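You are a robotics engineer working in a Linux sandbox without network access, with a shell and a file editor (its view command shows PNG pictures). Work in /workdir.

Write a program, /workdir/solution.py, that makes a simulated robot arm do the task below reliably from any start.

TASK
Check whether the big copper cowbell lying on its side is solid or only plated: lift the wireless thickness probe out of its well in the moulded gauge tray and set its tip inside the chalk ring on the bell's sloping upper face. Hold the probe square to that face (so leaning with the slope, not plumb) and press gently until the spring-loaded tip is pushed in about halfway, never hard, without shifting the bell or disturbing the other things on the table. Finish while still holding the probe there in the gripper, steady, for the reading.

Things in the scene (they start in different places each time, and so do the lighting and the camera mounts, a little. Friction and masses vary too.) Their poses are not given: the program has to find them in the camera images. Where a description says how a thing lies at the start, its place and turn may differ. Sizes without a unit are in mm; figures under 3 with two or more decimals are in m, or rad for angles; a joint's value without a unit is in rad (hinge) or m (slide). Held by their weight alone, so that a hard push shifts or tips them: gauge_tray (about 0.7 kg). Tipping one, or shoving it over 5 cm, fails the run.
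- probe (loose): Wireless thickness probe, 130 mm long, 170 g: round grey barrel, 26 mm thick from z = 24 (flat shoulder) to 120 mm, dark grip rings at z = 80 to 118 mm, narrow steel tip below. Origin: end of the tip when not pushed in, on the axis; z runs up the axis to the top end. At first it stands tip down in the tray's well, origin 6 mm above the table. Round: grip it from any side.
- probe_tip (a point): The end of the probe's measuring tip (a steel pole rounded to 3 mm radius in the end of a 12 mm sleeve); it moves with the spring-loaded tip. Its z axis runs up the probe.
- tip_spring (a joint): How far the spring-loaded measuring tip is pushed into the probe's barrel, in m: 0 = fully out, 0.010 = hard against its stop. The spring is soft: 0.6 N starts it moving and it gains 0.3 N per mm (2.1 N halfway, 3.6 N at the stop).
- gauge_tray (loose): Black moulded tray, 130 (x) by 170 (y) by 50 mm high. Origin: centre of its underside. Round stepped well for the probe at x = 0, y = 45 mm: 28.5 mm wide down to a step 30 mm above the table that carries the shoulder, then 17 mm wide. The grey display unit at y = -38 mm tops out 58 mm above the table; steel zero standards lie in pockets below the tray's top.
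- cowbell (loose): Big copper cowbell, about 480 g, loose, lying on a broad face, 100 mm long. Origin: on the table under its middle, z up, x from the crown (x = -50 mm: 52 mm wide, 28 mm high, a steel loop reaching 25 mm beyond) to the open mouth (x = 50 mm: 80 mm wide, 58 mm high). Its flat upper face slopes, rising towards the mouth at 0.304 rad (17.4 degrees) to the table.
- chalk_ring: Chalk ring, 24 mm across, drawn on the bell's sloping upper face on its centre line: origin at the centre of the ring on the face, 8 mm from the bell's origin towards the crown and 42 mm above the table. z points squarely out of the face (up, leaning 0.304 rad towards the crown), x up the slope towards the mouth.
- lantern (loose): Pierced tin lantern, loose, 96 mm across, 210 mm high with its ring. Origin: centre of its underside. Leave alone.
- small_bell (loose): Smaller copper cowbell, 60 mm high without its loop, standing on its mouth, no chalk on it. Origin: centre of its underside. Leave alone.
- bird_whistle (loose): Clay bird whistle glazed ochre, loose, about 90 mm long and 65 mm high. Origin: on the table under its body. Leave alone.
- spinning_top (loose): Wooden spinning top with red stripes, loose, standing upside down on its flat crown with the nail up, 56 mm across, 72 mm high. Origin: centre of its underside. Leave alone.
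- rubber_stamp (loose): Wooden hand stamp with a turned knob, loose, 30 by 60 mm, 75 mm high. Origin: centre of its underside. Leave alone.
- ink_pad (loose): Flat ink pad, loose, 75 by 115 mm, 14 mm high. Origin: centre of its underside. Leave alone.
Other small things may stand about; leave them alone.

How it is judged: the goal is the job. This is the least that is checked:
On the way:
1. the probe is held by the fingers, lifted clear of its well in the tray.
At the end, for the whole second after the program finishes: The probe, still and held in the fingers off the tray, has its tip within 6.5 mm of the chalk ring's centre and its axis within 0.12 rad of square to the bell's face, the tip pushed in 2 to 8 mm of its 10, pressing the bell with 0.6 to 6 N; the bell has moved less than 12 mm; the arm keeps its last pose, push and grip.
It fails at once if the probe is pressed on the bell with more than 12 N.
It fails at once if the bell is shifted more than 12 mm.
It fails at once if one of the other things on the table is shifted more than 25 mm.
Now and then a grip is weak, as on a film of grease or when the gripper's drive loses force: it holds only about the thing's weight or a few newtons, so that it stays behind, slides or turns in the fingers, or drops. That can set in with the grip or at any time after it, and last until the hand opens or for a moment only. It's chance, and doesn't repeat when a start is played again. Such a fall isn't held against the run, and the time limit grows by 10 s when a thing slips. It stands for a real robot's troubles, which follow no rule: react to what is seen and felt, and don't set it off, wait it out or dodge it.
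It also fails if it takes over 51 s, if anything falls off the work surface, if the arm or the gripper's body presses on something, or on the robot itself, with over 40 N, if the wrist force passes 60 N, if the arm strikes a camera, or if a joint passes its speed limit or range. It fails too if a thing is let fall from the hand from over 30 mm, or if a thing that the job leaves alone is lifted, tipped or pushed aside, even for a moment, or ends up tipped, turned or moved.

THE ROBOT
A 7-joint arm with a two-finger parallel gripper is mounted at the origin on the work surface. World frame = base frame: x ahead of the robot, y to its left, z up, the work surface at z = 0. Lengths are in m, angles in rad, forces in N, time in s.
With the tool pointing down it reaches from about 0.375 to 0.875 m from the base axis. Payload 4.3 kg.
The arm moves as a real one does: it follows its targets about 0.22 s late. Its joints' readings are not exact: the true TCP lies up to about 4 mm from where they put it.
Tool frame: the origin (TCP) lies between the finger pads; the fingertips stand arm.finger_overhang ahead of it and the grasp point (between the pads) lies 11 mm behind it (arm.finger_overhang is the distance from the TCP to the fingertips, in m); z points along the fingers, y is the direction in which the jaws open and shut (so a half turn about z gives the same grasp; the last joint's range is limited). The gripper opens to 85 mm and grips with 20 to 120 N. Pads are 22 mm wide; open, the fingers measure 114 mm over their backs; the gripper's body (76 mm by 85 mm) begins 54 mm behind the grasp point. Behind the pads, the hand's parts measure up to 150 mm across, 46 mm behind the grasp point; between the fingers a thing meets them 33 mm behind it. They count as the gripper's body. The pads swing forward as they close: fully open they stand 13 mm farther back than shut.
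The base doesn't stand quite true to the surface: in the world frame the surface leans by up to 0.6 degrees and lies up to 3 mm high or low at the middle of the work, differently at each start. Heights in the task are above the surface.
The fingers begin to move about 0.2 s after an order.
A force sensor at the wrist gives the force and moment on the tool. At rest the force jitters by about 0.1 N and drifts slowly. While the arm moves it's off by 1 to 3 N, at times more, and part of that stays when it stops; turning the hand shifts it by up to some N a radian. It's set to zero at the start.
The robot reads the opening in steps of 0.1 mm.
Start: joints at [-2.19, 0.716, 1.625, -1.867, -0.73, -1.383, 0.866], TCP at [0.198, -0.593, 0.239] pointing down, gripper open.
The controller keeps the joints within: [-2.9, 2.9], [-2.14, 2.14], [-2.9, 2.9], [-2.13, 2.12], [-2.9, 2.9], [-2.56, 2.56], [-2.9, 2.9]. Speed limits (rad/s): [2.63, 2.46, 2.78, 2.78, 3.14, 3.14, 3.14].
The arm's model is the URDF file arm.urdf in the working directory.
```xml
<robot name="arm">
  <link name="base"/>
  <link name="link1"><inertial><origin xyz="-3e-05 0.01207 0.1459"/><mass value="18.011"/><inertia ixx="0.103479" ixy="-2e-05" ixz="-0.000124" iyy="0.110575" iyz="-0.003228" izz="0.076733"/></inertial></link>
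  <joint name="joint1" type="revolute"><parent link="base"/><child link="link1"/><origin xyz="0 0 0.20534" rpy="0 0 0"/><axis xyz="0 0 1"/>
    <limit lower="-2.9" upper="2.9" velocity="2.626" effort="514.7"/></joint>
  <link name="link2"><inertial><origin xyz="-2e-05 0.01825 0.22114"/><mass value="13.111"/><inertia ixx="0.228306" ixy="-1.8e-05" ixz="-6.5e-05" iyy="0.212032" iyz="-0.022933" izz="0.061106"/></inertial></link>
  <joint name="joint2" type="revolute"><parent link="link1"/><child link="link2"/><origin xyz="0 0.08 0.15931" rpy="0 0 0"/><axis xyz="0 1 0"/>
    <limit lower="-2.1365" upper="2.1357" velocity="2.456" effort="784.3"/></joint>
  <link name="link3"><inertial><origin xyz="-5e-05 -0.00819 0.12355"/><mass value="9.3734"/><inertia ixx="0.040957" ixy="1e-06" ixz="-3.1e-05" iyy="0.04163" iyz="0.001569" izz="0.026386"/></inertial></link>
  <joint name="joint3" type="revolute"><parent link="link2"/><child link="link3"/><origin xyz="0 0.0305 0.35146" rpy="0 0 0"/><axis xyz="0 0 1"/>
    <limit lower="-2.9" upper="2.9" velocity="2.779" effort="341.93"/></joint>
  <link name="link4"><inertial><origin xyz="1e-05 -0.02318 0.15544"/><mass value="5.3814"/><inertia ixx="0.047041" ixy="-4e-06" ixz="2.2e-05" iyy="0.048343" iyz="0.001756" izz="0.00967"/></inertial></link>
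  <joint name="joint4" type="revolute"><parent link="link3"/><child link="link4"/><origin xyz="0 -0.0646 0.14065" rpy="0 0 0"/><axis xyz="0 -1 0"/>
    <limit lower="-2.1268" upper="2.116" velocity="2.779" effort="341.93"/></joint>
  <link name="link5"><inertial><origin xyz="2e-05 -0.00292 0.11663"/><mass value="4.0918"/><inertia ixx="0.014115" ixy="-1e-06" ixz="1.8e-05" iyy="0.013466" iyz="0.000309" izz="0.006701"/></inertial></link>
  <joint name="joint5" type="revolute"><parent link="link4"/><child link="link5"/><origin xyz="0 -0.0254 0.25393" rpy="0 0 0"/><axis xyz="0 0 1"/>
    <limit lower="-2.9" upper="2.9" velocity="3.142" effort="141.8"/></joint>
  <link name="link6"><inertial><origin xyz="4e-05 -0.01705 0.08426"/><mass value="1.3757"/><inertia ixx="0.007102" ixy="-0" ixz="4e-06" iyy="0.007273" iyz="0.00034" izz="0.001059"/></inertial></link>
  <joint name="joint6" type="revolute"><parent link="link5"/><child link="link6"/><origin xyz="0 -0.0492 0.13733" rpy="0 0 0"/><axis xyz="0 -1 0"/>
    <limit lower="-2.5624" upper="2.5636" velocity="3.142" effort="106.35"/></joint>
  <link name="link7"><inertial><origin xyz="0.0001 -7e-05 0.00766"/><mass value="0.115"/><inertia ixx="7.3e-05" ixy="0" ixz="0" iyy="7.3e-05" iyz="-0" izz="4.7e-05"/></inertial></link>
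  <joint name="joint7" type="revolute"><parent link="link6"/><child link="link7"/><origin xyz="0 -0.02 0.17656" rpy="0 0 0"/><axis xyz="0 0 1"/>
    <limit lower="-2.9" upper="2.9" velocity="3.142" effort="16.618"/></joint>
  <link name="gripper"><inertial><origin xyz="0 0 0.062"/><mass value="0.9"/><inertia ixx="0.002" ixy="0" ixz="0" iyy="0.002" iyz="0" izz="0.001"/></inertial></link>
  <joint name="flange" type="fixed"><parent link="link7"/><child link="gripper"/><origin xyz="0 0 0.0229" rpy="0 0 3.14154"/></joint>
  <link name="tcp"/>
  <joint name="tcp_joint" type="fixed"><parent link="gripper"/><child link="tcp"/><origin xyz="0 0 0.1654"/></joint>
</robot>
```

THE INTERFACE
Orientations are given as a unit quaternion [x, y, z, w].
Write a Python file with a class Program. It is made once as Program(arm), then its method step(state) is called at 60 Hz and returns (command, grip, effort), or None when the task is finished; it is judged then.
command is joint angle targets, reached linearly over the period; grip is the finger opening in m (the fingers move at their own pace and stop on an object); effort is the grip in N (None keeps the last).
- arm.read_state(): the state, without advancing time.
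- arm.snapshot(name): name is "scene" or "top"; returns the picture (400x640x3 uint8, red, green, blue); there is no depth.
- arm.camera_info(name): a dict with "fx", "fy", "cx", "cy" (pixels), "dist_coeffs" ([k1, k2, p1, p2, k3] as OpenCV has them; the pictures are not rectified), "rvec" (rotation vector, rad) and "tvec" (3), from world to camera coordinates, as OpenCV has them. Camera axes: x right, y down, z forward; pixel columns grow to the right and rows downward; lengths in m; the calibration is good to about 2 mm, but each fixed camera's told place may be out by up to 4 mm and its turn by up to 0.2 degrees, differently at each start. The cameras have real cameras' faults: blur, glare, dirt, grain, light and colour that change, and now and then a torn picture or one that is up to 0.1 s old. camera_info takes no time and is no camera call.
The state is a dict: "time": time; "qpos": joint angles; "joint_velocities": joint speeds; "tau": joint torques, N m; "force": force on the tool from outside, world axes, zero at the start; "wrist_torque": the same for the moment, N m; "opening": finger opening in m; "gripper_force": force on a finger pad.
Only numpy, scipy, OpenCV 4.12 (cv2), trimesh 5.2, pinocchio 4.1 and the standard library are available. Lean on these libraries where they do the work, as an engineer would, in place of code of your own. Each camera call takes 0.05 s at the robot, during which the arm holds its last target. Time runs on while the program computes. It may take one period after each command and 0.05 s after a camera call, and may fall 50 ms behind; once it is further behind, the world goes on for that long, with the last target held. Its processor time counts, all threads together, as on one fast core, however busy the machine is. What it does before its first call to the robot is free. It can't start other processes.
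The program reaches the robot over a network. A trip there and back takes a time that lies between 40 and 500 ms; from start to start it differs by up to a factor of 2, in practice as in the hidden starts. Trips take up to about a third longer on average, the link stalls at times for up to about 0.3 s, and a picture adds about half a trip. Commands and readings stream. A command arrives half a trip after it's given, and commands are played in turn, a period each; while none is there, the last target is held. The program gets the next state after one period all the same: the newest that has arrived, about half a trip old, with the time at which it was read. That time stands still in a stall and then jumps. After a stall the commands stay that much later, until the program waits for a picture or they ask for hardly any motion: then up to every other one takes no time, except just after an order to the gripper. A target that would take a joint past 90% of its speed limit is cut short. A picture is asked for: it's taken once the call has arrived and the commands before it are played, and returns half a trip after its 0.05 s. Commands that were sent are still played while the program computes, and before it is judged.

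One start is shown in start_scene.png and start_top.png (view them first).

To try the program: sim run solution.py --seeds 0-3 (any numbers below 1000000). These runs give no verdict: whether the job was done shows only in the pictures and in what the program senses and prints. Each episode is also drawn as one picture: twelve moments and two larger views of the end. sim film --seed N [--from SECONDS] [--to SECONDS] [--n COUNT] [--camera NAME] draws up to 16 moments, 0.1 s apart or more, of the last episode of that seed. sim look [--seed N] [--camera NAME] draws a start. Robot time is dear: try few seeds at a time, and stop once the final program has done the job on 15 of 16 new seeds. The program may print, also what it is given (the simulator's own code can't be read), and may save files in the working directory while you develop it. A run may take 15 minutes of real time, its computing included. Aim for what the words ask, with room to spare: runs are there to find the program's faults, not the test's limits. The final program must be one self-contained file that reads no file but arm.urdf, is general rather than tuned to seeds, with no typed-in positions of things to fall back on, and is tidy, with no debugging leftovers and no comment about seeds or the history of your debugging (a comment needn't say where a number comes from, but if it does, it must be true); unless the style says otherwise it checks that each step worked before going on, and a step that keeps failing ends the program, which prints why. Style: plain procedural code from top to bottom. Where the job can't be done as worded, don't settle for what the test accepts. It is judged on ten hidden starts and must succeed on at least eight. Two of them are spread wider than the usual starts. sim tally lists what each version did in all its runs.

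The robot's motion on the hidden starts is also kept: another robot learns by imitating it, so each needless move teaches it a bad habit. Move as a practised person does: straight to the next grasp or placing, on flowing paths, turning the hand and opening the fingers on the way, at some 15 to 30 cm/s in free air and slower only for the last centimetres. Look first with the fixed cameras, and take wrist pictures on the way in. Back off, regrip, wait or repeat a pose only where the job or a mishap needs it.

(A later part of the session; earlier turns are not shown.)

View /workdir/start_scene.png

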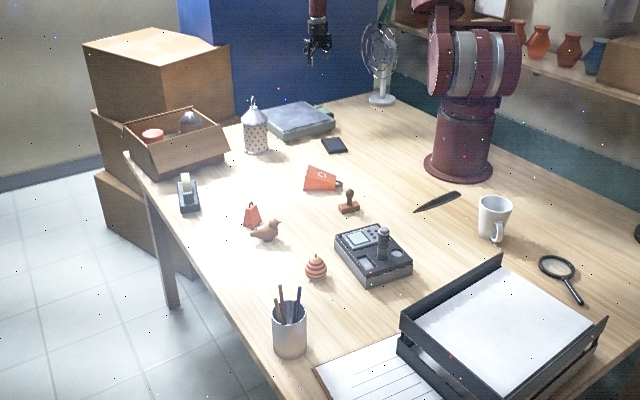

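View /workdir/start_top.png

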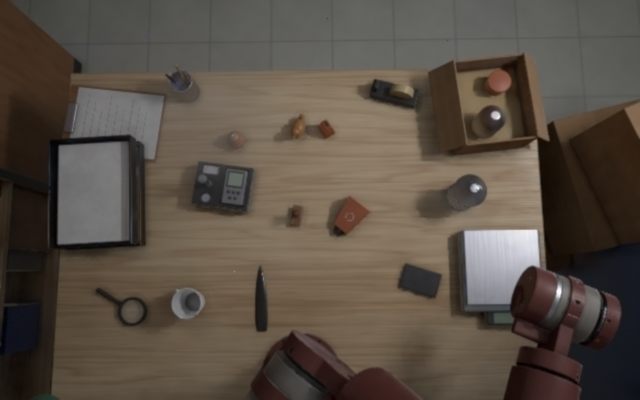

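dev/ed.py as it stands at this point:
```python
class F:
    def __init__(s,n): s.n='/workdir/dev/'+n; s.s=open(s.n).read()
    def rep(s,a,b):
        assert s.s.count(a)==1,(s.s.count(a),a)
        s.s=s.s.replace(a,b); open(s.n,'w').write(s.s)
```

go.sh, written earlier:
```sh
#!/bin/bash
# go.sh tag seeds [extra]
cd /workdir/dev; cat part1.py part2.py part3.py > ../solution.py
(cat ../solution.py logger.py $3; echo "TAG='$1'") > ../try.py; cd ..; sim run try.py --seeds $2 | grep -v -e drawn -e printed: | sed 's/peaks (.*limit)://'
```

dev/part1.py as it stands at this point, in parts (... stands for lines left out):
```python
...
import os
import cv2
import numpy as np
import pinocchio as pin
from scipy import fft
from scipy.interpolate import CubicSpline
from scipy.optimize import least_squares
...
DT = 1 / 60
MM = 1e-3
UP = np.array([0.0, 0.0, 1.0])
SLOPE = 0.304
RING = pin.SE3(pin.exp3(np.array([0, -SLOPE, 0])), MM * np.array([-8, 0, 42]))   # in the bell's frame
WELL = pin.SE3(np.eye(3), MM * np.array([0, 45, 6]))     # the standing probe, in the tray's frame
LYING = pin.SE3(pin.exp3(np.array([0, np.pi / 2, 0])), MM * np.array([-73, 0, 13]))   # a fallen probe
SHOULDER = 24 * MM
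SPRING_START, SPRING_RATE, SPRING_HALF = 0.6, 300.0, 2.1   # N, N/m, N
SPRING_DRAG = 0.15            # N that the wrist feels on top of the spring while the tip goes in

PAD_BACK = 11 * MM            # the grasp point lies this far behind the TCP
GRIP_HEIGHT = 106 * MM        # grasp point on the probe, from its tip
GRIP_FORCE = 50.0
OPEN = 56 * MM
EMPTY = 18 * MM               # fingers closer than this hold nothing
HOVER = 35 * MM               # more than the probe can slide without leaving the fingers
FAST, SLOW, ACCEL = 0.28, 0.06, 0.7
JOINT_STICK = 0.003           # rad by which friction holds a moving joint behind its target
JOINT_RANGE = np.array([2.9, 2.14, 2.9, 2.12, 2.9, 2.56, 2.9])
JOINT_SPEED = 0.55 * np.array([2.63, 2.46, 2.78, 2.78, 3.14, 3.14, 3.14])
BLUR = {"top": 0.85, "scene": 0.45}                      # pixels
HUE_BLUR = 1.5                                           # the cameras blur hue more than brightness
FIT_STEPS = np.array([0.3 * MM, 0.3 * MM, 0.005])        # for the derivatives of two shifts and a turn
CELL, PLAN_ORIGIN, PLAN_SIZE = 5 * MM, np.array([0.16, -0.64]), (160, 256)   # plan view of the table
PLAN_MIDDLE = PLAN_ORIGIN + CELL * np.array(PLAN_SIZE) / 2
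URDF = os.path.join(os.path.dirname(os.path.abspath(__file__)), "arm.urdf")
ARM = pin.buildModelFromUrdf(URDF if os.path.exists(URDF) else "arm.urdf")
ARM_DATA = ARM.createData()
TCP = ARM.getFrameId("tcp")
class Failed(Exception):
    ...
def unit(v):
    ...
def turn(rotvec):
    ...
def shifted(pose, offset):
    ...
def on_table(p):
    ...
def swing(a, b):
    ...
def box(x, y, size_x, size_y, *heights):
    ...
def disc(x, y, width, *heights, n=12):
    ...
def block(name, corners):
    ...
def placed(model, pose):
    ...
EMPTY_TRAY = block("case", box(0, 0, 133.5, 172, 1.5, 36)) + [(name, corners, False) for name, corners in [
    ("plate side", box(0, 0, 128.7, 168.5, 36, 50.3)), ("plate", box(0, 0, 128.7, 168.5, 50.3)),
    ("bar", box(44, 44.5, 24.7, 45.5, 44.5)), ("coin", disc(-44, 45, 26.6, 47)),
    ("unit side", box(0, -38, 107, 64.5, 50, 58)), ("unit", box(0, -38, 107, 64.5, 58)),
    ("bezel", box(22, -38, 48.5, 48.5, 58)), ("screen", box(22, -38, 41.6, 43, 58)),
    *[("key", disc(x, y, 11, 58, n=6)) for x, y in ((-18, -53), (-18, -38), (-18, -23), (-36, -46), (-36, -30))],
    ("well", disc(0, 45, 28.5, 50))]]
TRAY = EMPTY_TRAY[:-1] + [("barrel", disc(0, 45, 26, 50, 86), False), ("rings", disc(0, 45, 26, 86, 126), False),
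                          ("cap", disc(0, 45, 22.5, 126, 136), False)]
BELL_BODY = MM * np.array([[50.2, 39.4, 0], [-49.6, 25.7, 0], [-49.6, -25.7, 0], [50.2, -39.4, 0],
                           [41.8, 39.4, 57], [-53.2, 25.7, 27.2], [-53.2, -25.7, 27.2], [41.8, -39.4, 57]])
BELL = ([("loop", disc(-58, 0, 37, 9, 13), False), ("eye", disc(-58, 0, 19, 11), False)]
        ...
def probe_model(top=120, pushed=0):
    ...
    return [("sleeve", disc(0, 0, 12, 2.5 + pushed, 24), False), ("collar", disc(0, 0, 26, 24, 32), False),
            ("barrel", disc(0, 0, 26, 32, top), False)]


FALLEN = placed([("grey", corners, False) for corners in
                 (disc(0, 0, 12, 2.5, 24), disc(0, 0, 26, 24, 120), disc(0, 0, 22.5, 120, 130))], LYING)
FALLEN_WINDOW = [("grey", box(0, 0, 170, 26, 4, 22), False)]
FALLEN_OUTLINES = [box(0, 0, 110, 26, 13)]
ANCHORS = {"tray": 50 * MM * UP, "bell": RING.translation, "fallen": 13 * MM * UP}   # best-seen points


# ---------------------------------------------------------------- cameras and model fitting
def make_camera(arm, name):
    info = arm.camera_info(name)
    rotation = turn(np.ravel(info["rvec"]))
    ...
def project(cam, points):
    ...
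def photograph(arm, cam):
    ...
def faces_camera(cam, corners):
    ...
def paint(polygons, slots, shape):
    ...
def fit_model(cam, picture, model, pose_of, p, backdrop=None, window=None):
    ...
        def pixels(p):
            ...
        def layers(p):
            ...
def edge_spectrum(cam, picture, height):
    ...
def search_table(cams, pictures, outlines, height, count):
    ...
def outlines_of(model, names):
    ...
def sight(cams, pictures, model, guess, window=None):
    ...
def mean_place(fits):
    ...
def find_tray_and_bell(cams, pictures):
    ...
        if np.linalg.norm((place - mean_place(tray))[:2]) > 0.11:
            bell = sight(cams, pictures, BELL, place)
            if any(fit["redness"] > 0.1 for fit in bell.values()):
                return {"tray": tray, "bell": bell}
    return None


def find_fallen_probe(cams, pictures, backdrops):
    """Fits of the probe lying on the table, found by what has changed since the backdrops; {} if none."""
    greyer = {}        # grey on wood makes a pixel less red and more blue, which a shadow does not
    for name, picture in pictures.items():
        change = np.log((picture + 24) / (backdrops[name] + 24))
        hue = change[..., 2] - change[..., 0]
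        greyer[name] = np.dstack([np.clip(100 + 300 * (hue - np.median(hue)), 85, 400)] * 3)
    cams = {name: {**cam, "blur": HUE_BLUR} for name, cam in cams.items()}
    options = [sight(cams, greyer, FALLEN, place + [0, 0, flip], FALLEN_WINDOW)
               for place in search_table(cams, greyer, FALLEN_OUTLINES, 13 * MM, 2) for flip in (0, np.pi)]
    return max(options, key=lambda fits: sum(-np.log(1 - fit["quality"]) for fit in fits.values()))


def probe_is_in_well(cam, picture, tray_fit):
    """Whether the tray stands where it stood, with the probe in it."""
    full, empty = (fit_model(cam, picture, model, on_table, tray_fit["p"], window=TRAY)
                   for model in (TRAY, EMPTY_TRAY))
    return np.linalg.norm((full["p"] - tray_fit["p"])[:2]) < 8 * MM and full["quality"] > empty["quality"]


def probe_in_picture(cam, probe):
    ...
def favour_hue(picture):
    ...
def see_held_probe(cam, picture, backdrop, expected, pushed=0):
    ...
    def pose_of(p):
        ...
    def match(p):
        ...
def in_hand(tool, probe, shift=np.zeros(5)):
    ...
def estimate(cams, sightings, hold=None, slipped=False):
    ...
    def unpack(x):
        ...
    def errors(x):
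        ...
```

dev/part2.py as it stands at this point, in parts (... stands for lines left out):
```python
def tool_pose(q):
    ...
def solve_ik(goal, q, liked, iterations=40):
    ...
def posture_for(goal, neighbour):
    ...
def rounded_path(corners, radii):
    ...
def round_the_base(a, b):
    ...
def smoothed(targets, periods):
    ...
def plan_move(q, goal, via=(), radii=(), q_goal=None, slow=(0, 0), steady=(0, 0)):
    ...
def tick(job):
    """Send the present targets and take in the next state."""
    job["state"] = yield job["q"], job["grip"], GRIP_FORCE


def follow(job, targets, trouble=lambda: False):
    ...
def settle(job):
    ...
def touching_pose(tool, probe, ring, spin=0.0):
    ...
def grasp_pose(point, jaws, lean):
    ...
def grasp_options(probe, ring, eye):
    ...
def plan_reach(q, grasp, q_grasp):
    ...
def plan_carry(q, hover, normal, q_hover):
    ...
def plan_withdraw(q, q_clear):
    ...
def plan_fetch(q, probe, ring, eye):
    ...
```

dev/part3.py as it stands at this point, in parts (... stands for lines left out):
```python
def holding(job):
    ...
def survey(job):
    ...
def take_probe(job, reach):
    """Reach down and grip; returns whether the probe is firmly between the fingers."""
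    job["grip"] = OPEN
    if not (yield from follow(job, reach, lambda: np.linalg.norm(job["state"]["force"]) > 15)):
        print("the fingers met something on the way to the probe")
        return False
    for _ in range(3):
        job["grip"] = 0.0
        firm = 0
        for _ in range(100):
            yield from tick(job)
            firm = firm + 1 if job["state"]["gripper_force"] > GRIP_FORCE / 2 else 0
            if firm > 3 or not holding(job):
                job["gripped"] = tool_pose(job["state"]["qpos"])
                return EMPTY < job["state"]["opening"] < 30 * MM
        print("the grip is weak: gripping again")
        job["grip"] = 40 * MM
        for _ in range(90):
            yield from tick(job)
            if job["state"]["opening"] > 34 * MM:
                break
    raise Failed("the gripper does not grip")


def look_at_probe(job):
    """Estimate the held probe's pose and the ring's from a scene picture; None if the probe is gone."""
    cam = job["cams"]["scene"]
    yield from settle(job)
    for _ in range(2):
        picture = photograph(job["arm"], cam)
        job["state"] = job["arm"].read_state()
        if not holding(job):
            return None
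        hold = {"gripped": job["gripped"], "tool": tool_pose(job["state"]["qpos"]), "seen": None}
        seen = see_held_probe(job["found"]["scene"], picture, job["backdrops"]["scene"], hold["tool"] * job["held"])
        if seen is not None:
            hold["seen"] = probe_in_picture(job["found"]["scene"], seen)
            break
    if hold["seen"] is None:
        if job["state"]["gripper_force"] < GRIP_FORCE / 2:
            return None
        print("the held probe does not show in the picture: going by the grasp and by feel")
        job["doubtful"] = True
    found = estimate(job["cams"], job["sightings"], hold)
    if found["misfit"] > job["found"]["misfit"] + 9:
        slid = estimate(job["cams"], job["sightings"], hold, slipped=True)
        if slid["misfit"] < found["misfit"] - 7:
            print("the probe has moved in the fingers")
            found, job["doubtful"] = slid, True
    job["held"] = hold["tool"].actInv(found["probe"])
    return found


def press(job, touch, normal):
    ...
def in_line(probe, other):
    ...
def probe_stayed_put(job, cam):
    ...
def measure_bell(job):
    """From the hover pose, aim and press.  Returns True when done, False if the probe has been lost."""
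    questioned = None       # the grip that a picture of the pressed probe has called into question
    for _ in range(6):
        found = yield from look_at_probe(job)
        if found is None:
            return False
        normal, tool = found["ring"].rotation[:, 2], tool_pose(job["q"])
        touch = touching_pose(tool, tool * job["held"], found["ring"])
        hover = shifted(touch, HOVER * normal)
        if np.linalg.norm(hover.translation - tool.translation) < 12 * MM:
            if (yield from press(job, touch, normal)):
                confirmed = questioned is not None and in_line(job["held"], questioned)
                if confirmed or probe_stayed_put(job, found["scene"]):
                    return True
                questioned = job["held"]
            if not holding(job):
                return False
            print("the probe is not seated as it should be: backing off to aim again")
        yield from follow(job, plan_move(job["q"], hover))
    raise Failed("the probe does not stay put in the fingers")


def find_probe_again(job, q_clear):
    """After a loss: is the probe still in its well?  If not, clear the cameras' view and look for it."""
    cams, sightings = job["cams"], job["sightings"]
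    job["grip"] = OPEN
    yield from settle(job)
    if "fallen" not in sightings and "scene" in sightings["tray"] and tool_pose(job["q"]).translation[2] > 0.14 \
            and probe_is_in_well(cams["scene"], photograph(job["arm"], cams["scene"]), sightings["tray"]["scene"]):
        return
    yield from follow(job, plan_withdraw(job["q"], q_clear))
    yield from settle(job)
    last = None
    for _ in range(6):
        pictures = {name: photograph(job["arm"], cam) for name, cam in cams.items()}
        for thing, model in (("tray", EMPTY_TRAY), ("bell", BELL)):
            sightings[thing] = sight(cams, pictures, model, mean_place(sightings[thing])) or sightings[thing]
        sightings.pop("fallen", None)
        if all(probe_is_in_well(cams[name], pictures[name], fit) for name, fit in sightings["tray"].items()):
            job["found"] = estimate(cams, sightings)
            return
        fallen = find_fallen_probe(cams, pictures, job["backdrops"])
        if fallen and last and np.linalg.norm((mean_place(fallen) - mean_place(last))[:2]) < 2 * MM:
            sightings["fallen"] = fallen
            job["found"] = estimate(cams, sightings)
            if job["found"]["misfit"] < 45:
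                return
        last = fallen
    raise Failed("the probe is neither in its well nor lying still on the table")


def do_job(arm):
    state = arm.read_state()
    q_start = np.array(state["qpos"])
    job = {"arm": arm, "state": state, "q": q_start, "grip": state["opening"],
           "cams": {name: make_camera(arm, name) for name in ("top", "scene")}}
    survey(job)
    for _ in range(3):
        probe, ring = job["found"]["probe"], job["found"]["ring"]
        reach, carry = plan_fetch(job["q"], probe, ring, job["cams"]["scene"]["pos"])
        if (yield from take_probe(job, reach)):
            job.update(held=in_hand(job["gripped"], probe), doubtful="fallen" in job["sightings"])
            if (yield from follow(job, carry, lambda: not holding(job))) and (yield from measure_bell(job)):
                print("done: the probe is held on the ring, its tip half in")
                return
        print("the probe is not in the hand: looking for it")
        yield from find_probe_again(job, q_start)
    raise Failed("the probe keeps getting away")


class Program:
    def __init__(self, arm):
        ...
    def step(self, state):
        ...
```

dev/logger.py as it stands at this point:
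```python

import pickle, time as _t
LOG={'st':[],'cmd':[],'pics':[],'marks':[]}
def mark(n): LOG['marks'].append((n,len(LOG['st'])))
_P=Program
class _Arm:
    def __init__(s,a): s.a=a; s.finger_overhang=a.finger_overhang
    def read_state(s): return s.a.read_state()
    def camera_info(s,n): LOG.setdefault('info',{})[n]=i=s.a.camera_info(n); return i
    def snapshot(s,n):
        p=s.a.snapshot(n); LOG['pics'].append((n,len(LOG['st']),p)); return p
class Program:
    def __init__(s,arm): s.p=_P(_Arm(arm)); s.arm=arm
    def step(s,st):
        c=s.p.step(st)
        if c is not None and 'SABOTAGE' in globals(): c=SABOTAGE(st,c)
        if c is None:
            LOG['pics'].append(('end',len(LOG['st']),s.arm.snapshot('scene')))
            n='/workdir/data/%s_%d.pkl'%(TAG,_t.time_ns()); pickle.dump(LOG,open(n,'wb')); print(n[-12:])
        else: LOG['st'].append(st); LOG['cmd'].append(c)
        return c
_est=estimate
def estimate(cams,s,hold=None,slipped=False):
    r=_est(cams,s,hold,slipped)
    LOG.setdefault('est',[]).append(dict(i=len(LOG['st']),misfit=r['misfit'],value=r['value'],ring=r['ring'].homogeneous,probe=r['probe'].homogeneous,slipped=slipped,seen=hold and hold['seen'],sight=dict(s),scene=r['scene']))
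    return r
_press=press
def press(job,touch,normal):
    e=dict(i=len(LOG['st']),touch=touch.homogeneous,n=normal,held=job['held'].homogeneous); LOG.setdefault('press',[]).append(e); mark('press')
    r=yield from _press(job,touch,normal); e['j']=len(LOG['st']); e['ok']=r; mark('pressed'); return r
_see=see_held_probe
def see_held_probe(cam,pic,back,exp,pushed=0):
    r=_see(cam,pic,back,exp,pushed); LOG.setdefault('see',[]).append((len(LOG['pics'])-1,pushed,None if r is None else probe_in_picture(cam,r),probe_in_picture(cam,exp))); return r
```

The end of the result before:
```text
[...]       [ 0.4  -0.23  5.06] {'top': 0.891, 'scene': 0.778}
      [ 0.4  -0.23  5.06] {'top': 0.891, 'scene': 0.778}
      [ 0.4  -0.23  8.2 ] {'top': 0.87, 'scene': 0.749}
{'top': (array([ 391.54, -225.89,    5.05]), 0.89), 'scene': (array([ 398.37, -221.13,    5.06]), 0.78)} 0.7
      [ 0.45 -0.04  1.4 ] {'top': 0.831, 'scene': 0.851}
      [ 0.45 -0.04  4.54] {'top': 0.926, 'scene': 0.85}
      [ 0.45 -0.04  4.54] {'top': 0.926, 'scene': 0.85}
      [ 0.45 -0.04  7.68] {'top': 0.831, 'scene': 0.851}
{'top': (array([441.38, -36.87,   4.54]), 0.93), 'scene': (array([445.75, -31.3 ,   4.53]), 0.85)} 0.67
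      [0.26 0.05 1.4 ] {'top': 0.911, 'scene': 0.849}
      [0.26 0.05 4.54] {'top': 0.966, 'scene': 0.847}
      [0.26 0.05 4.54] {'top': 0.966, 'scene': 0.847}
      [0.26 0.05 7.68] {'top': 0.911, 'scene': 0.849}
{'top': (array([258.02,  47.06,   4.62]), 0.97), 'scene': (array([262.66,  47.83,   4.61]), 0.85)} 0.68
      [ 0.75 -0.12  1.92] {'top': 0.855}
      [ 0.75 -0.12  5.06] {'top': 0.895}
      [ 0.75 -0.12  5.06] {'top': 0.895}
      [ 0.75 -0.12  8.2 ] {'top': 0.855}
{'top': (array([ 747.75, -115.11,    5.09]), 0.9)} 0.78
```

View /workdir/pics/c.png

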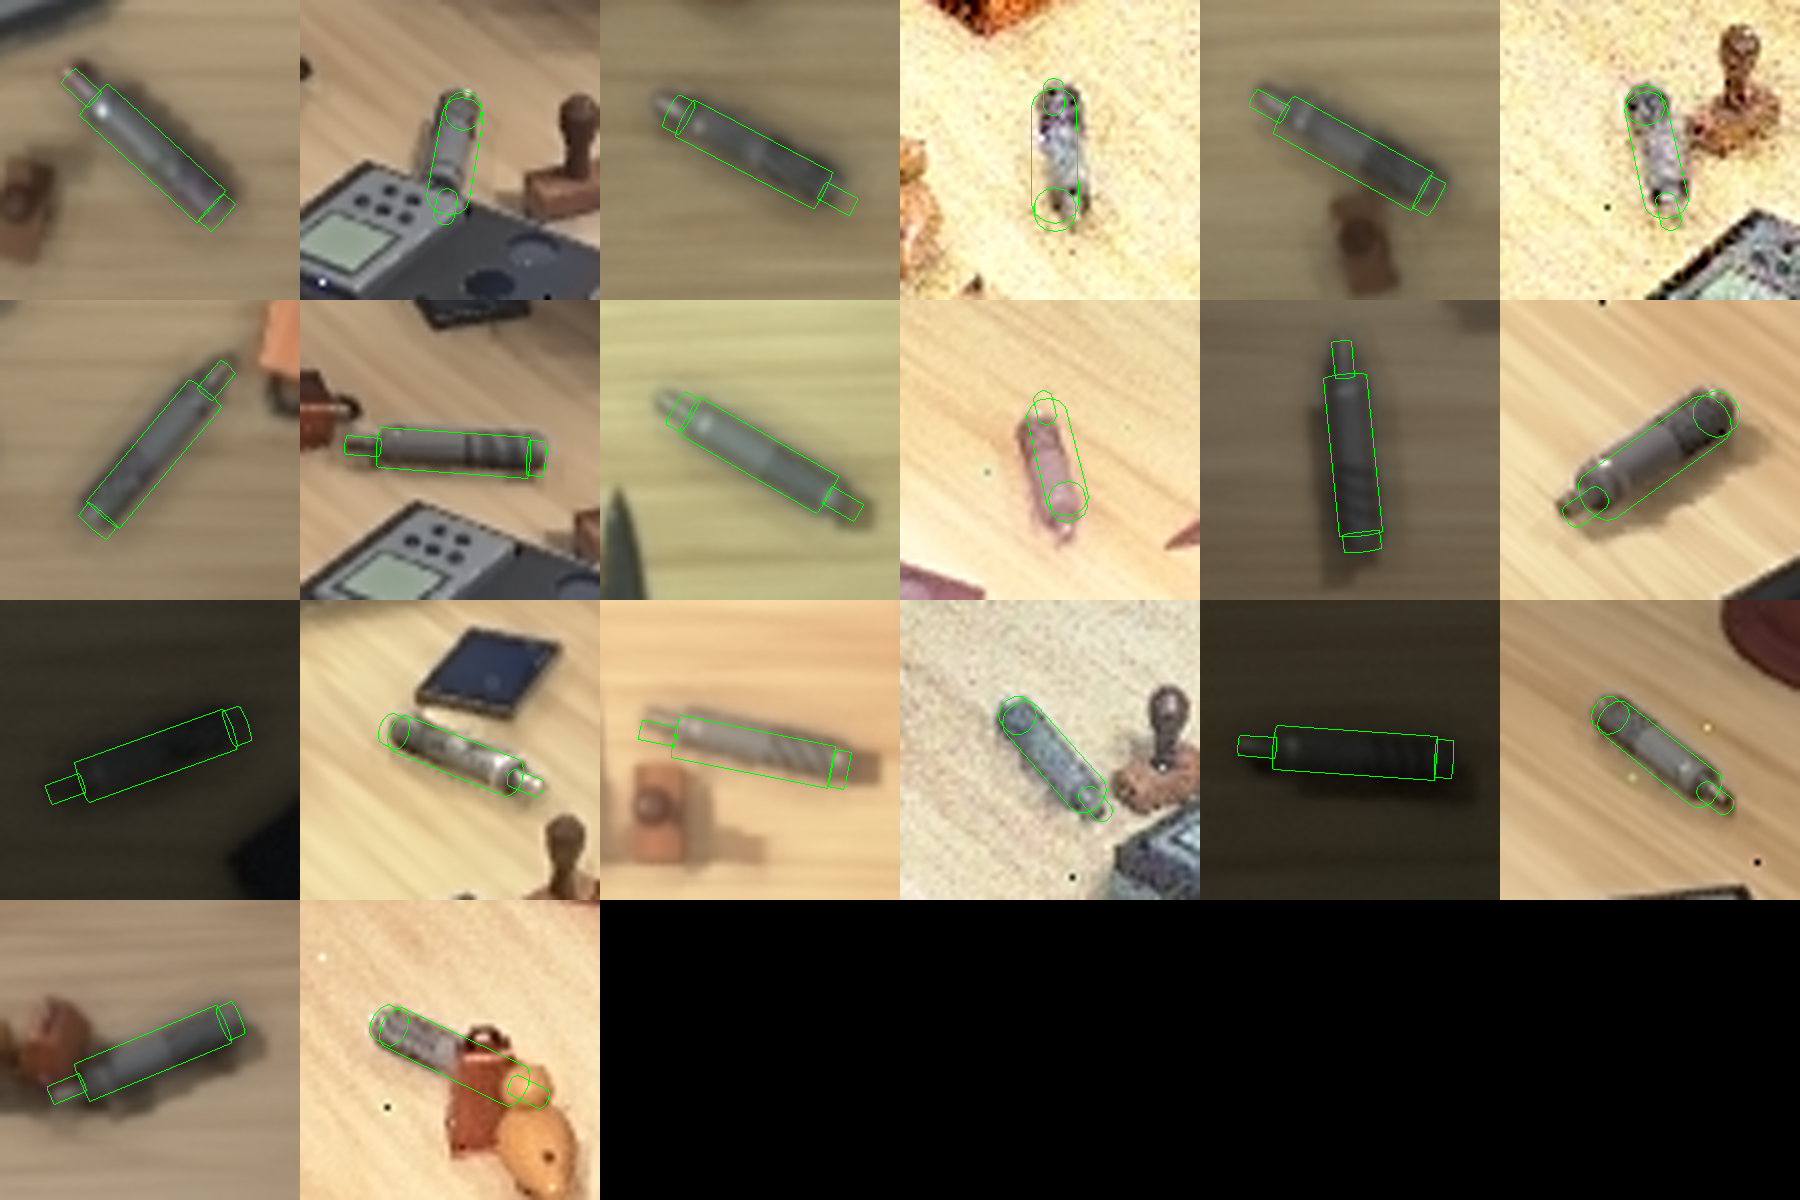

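```bash
cd /workdir/dev; python - <<'E'
from ed import F
a=F('part1.py');b=F('part2.py');c=F('part3.py')
s=a.s;i=s.index('def find_fallen_probe');j=s.index('def probe_is_in_well')
a.rep(s[i:j],'''def find_fallen_probe(cam, picture, backdrop):
    """Fit of the probe lying on the table, found by what has changed since the backdrop; None if there is none."""
    change = np.log((picture + 24) / (backdrop + 24))
    hue = change[..., 2] - change[..., 0]       # grey on wood turns pixels from red to blue; a shadow does not
    greyer = {"top": np.dstack([np.clip(100 + 300 * (hue - np.median(hue)), 85, 400)] * 3)}
    cams = {"top": {**cam, "blur": HUE_BLUR}}
    fits = [fit for place in search_table(cams, greyer, [box(0, 0, 110, 26, 13)], 13 * MM, 3) for flip in (0, np.pi)
            for fit in sight(cams, greyer, FALLEN, place + [0, 0, flip], FALLEN_WINDOW).values()
            if fit["quality"] > 0.7]
    return max(fits, key=lambda fit: fit["quality"], default=None)


''')
a.rep('FALLEN_OUTLINES = [box(0, 0, 110, 26, 13)]\n','')
a.rep('GRIP_FORCE = 50.0\n','FIRM, SOFT = 50.0, 30.0       # grips; soft for a lying probe, which the closing pads press onto the table\n')
b.rep('job["grip"], GRIP_FORCE','job["grip"], job["effort"]')
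c.s=c.s.replace('GRIP_FORCE / 2','job["effort"] / 2')
c.rep('    job["grip"] = OPEN\n    if not (yield','    job.update(grip=OPEN, effort=SOFT if "fallen" in job["sightings"] else FIRM)\n    if not (yield')
c.rep('"grip": state["opening"],','"grip": state["opening"], "effort": FIRM,')
c.rep('''    for _ in range(6):
        found = yield''','''    for _ in range(5):
        found = yield''')
s=c.s;i=s.index('    last = None\n');j=s.index('    raise Failed("the probe is neither')
c.rep(s[i:j],'''    pictures = {name: photograph(job["arm"], cam) for name, cam in cams.items()}
    for thing, model in (("tray", EMPTY_TRAY), ("bell", BELL)):
        sightings[thing] = sight(cams, pictures, model, mean_place(sightings[thing])) or sightings[thing]
    sightings.pop("fallen", None)
    if all(probe_is_in_well(cams[name], pictures[name], fit) for name, fit in sightings["tray"].items()):
        job["found"] = estimate(cams, sightings)
        return
    fit = find_fallen_probe(cams["top"], pictures["top"], job["backdrops"]["top"])
    for _ in range(8):          # it may still be rolling
        last, fit = fit, find_fallen_probe(cams["top"], photograph(job["arm"], cams["top"]), job["backdrops"]["top"])
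        if fit and last and np.linalg.norm((fit["p"] - last["p"])[:2]) < 1.5 * MM:
            sightings["fallen"] = {"top": fit}
            job["found"] = estimate(cams, sightings)
            return
''')
l=F('logger.py')
l.rep("        if c is None:\n","        if st['time']>49: c=None\n        if c is None:\n")
E
cat > m4.py <<'E'
MODE='none'
_pf=plan_fetch
def plan_fetch(q,probe,ring,eye):
    reach,carry=_pf(q,probe,ring,eye)
    g=tool_pose(reach[-1]); _S['g']=g; r=np.random.default_rng(); a=r.choice([-1,1])*r.uniform(.08,.22); d=r.uniform(.004,.016); print('injected',round(a,2),round(d*1e3))
    g2=grasp_pose(g*(-PAD_BACK*UP)+d*UP,g.rotation[:,1],a); q2=solve_ik(g2,reach[-1],reach[-1])[0]
    reach=plan_reach(q,g2,q2)
    return reach,plan_carry(reach[-1],tool_pose(carry[-1]),ring.rotation[:,2],carry[-1])
_t2=take_probe
def take_probe(job,reach):
    r=yield from _t2(job,reach); job['gripped']=_S['g']; return r
E
echo "MODE='drop';AT=int(np.random.default_rng().integers(55,100))" > m2.py
./go.sh s4 42-45 "sab.py m2.py"; ./go.sh s4 50-53 "sab.py m4.py"; OMP_NUM_THREADS=1 python an.py s4
```

View /workdir/pics/c.png

```text
seed 42: stopped at 18.00 s: the force at the wrist passed 60 N (18.0 s, 0.74 s of it while the program computed)
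   {'wrist_N': 65.63, 'joint_speed': 0.55}
    the probe is not in the hand: looking for it
seed 43: ran (30.29 s, 0.49 s of it while the program computed)
   {'wrist_N': 32.5, 'joint_speed': 0.55}
    the probe is not in the hand: looking for it
    the probe is not in the hand: looking for it
    done: the probe is held on the ring, its tip half in
    89259844.pkl
seed 44: ran (28.15 s, 0.65 s of it while the program computed)
   {'wrist_N': 17.06, 'joint_speed': 0.55}
    the probe is not in the hand: looking for it
    done: the probe is held on the ring, its tip half in
    88965574.pkl
seed 45: ran (26.87 s, 0.62 s of it while the program computed)
   {'wrist_N': 27.5, 'joint_speed': 0.55}
    the probe is not in the hand: looking for it
    done: the probe is held on the ring, its tip half in
    92924083.pkl
4 run
seed 50: ran (16.61 s, 0.47 s of it while the program computed)
   {'wrist_N': 12.15, 'joint_speed': 0.52}
    injected -0.15 11
    the probe has moved in the fingers
    done: the probe is held on the ring, its tip half in
    71420989.pkl
seed 51: ran (16.45 s, 0.48 s of it while the program computed)
   {'wrist_N': 21.38, 'joint_speed': 0.44}
    injected -0.17 16
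    the probe has moved in the fingers
    the probe has moved in the fingers
    done: the probe is held on the ring, its tip half in
    91483151.pkl
seed 52: ran (15.41 s, 0.44 s of it while the program computed)
   {'wrist_N': 16.75, 'joint_speed': 0.53}
    injected -0.21 16
    the probe has moved in the fingers
    the probe has moved in the fingers
    done: the probe is held on the ring, its tip half in
    75515744.pkl
seed 53: ran (13.01 s, 0.42 s of it while the program computed)
   {'wrist_N': 16.01, 'joint_speed': 0.55}
    injected -0.21 4
    the probe has moved in the fingers
    done: the probe is held on the ring, its tip half in
    59527843.pkl
4 run
92924083.pkl knee 2.1 depth 5.0 dF 2.17 lat 0.2 t 4.2 misfit [ 3.6  3.3 11.4] see [-2.14  0.27  0.04] [-0.09 -0.34  0.02] moved [1.5 0.4] gf 29 bell [ 0.54 -0.18  0.16]
88965574.pkl knee -1.0 depth 4.9 dF 2.04 lat 0.0 t 4.7 misfit [4.7 5.7 8.7] see [-0.78 -0.95 -0.  ] [-0.03  0.29 -0.02] moved [0.2 2. ] gf 30 bell [ 0.49 -0.17  6.06]
89259844.pkl knee 3.2 depth 4.7 dF 2.08 lat 0.1 t 3.7 misfit [1.1 1.2 4.2] see [-1.04 -0.02  0.03] [-0.07 -0.21  0.03] moved [1.6 0.5] gf 29 bell [ 0.54 -0.24  5.96]
59527843.pkl knee 1.1 depth 4.5 dF 2.45 lat 0.0 t 3.5 misfit [ 4.6 86.5  6.6] see [-4.84 -2.49  0.17] [ 0.18 -0.02  0.02] moved [2.7 0.1] gf 49 bell [0.47 0.23 0.25]
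71420989.pkl knee 2.3 depth 4.6 dF 2.13 lat 0.0 t 3.6 misfit [ 3.7 67.7  8.2] see [ 3.98  2.88 -0.11] [-0.31  0.36  0.02] moved [1.4 0.3] gf 49 bell [ 0.49 -0.2   0.09]
75515744.pkl knee 2.8 depth 4.6 dF 2.09 lat 0.0 t 3.6 misfit [ 5.2 67.   7.2 68.4  7.2] see [-5.88  0.87  0.14] [-0.12 -0.05  0.01] [ 0.66 -1.78  0.01] moved [2.7 0.2] gf 50 bell [0.54 0.22 5.6 ]
91483151.pkl knee 0.0 depth 4.9 dF 2.23 lat 0.0 t 4.3 misfit [  4.9 149.3  10.1 160.5   9.9] see [-8.35  6.01  0.16] [-0.2  -0.07  0.  ] [ 0.08  0.05 -0.  ] moved [0.1 0.3] gf 49 bell [0.58 0.19 0.29]
```

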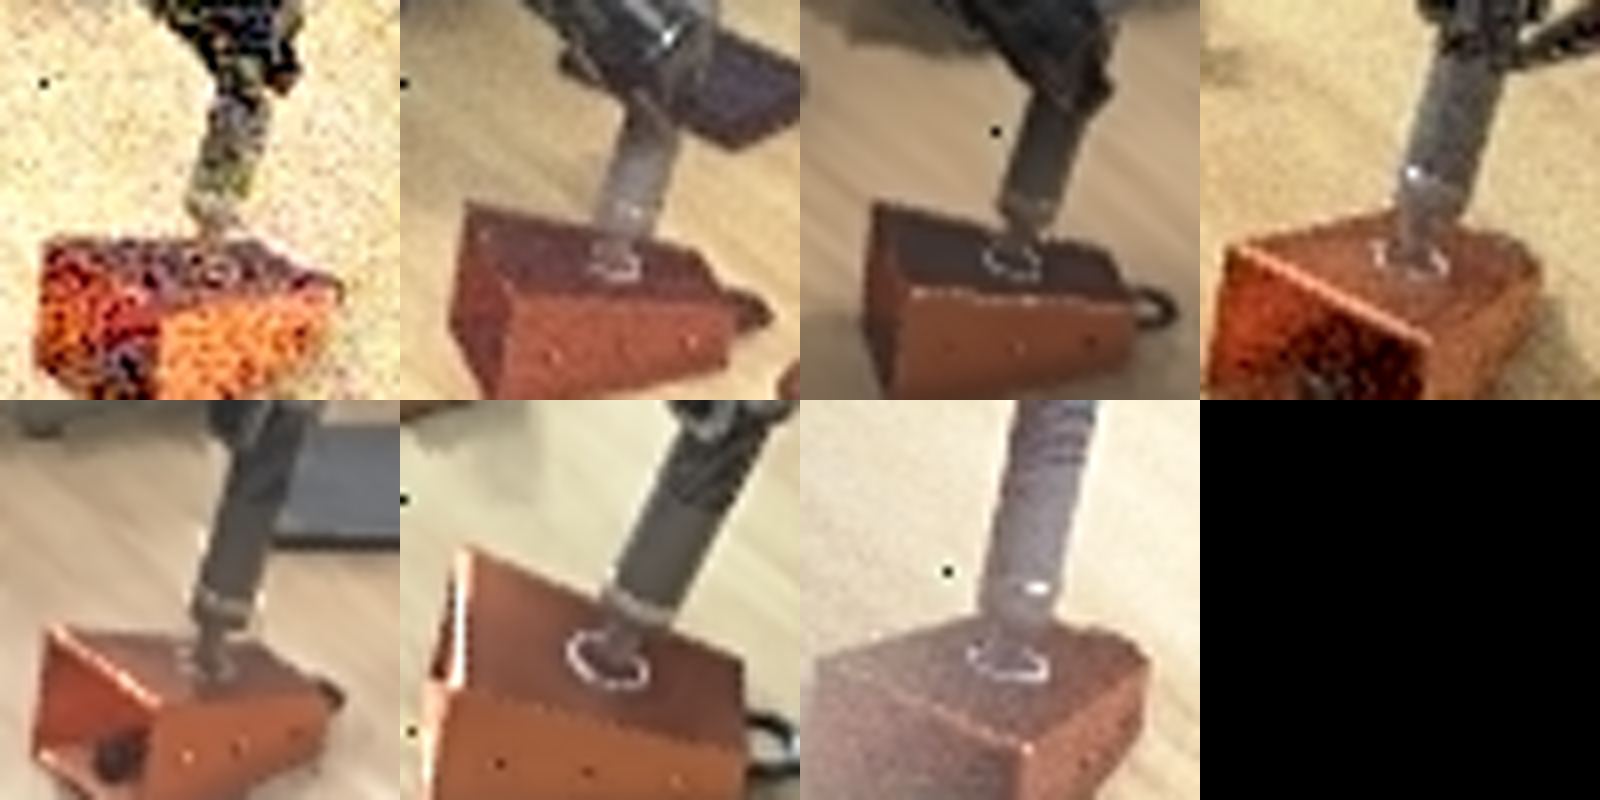

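```bash
cd /workdir; ls -t pics | head -9; cp pics/film_*_42.png /tmp/ ; cp $(ls -t pics/film_*_42.png | head -1) pics/a.png; cp $(ls -t pics/film_*_43.png | head -1) pics/b.png
```

View /workdir/pics/a.png

View /workdir/pics/b.png

```text
c.png
b.png
film_56_53.png
film_56_52.png
film_56_51.png
film_56_50.png
film_52_45.png
film_52_44.png
film_52_43.png
```

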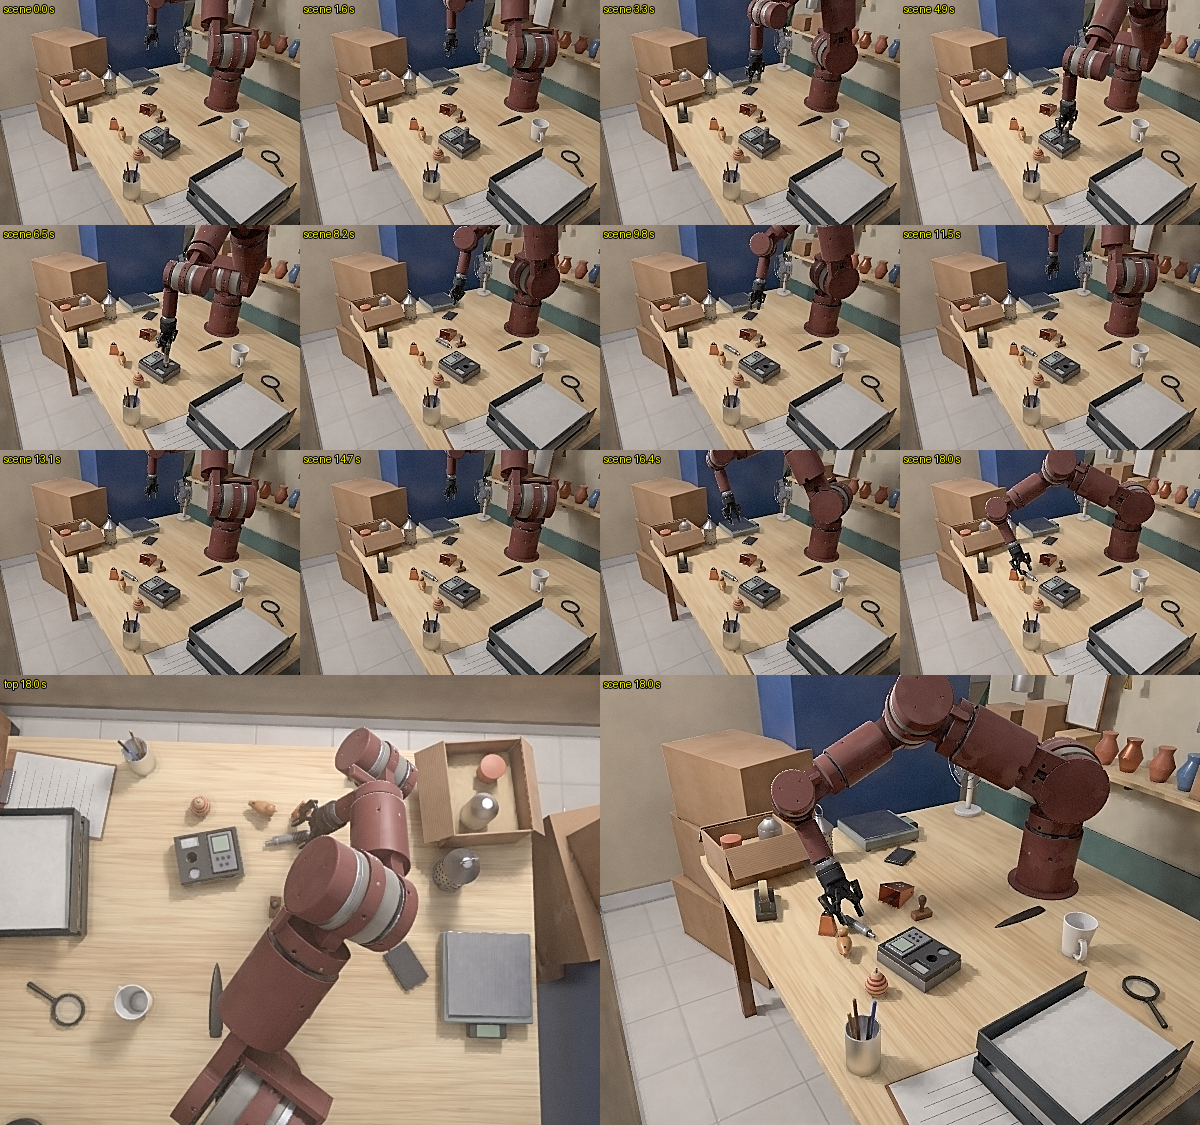

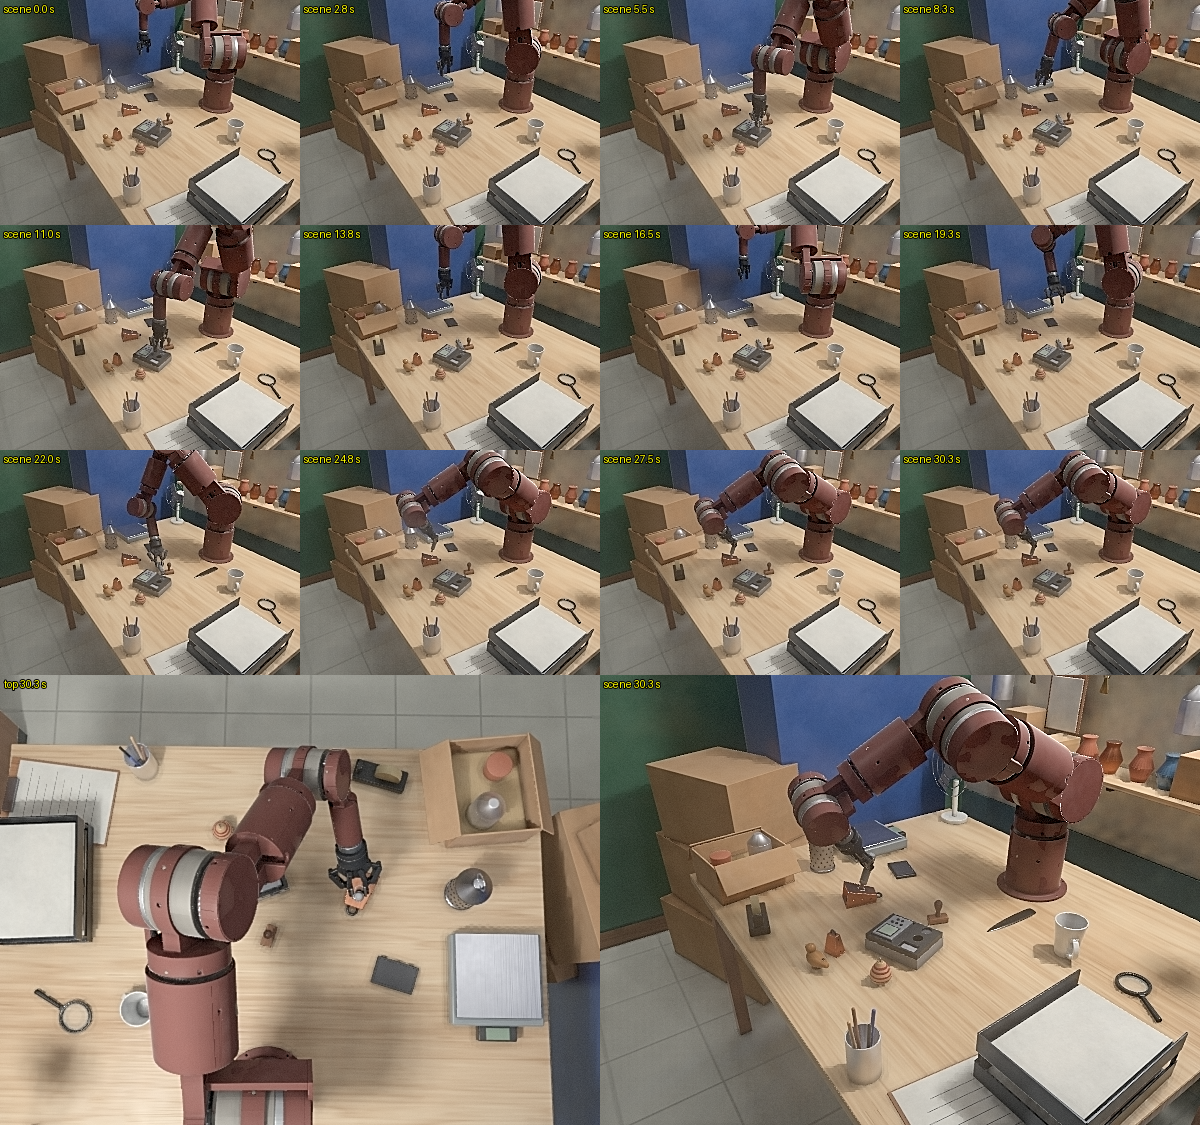

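```bash
cd /workdir/dev; python - <<'E'
from ed import F
a=F('part1.py');b=F('part2.py');c=F('part3.py')
a.rep('def probe_is_in_well','''def clutter_map(picture):
    """Which pixels show something other than the table."""
    table = cv2.medianBlur(picture.astype(np.uint8), 121).astype(np.float32)
    change = np.log((cv2.GaussianBlur(picture, (0, 0), 1) + 24) / (table + 24))
    return np.linalg.norm(change - 0.88 * change.mean(2, keepdims=True), axis=2) > 0.11


def probe_is_in_well''')
a.rep('''ANCHORS =''','''HAND = MM * np.array([[x, y, -11 - back] for backs, xs, ys in (      # points on the half-open hand, tool frame
    ((-19, -5, 10), (-11, 11), (-38, -25, 25, 38)), ((25, 35), (-17, 17), (-55, -40, 40, 55)),
    ((46, 60), (-20, 20), (-72, -55, 55, 72)), ((54, 75, 100), (-38, 0, 38), (-40, -15, 15, 40)))
    for back in backs for x in xs for y in ys])
ANCHORS =''')
E
cat > t14.py <<'E'
exec(open('t12.py').read().split('_s=sight')[0]);C=[]
for d in load():
    p=d['img']['top'][0].astype(np.float32);t=time.time();m=clutter_map(p);t=time.time()-t;p=p/p.mean()*120;p[m]=p[m]*.5+[0,0,128];C.append(cv2.resize(p[60:300,140:520],None,fx=1.5,fy=1.5))
save('c',grid(C,3));print(t)
for L in load('s4')+load('s3')+load('s1'):
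    cams={k:make_camera(A(L),k) for k in('top','scene')};f=L['est'][0]['sight']['tray']['scene'];P=L['pics'][2][2].astype(np.float32)
    print(np.diff([fit_model(cams['scene'],P,m,on_table,f['p'],window=TRAY)['quality'] for m in(EMPTY_TRAY,TRAY)])*100,end=' ')
E
OMP_NUM_THREADS=1 python t14.py
```

View /workdir/pics/c.png

```text
0.1129906177520752
[-4.24] [-6.85] [0.25] [-4.01] [-8.43] [-6.55] [-2.45] [-4.34] [-3.95] [-5.41] [-4.84] [-2.89] [-7.26] [-2.35] [-2.58] [5.37] [5.49]
```

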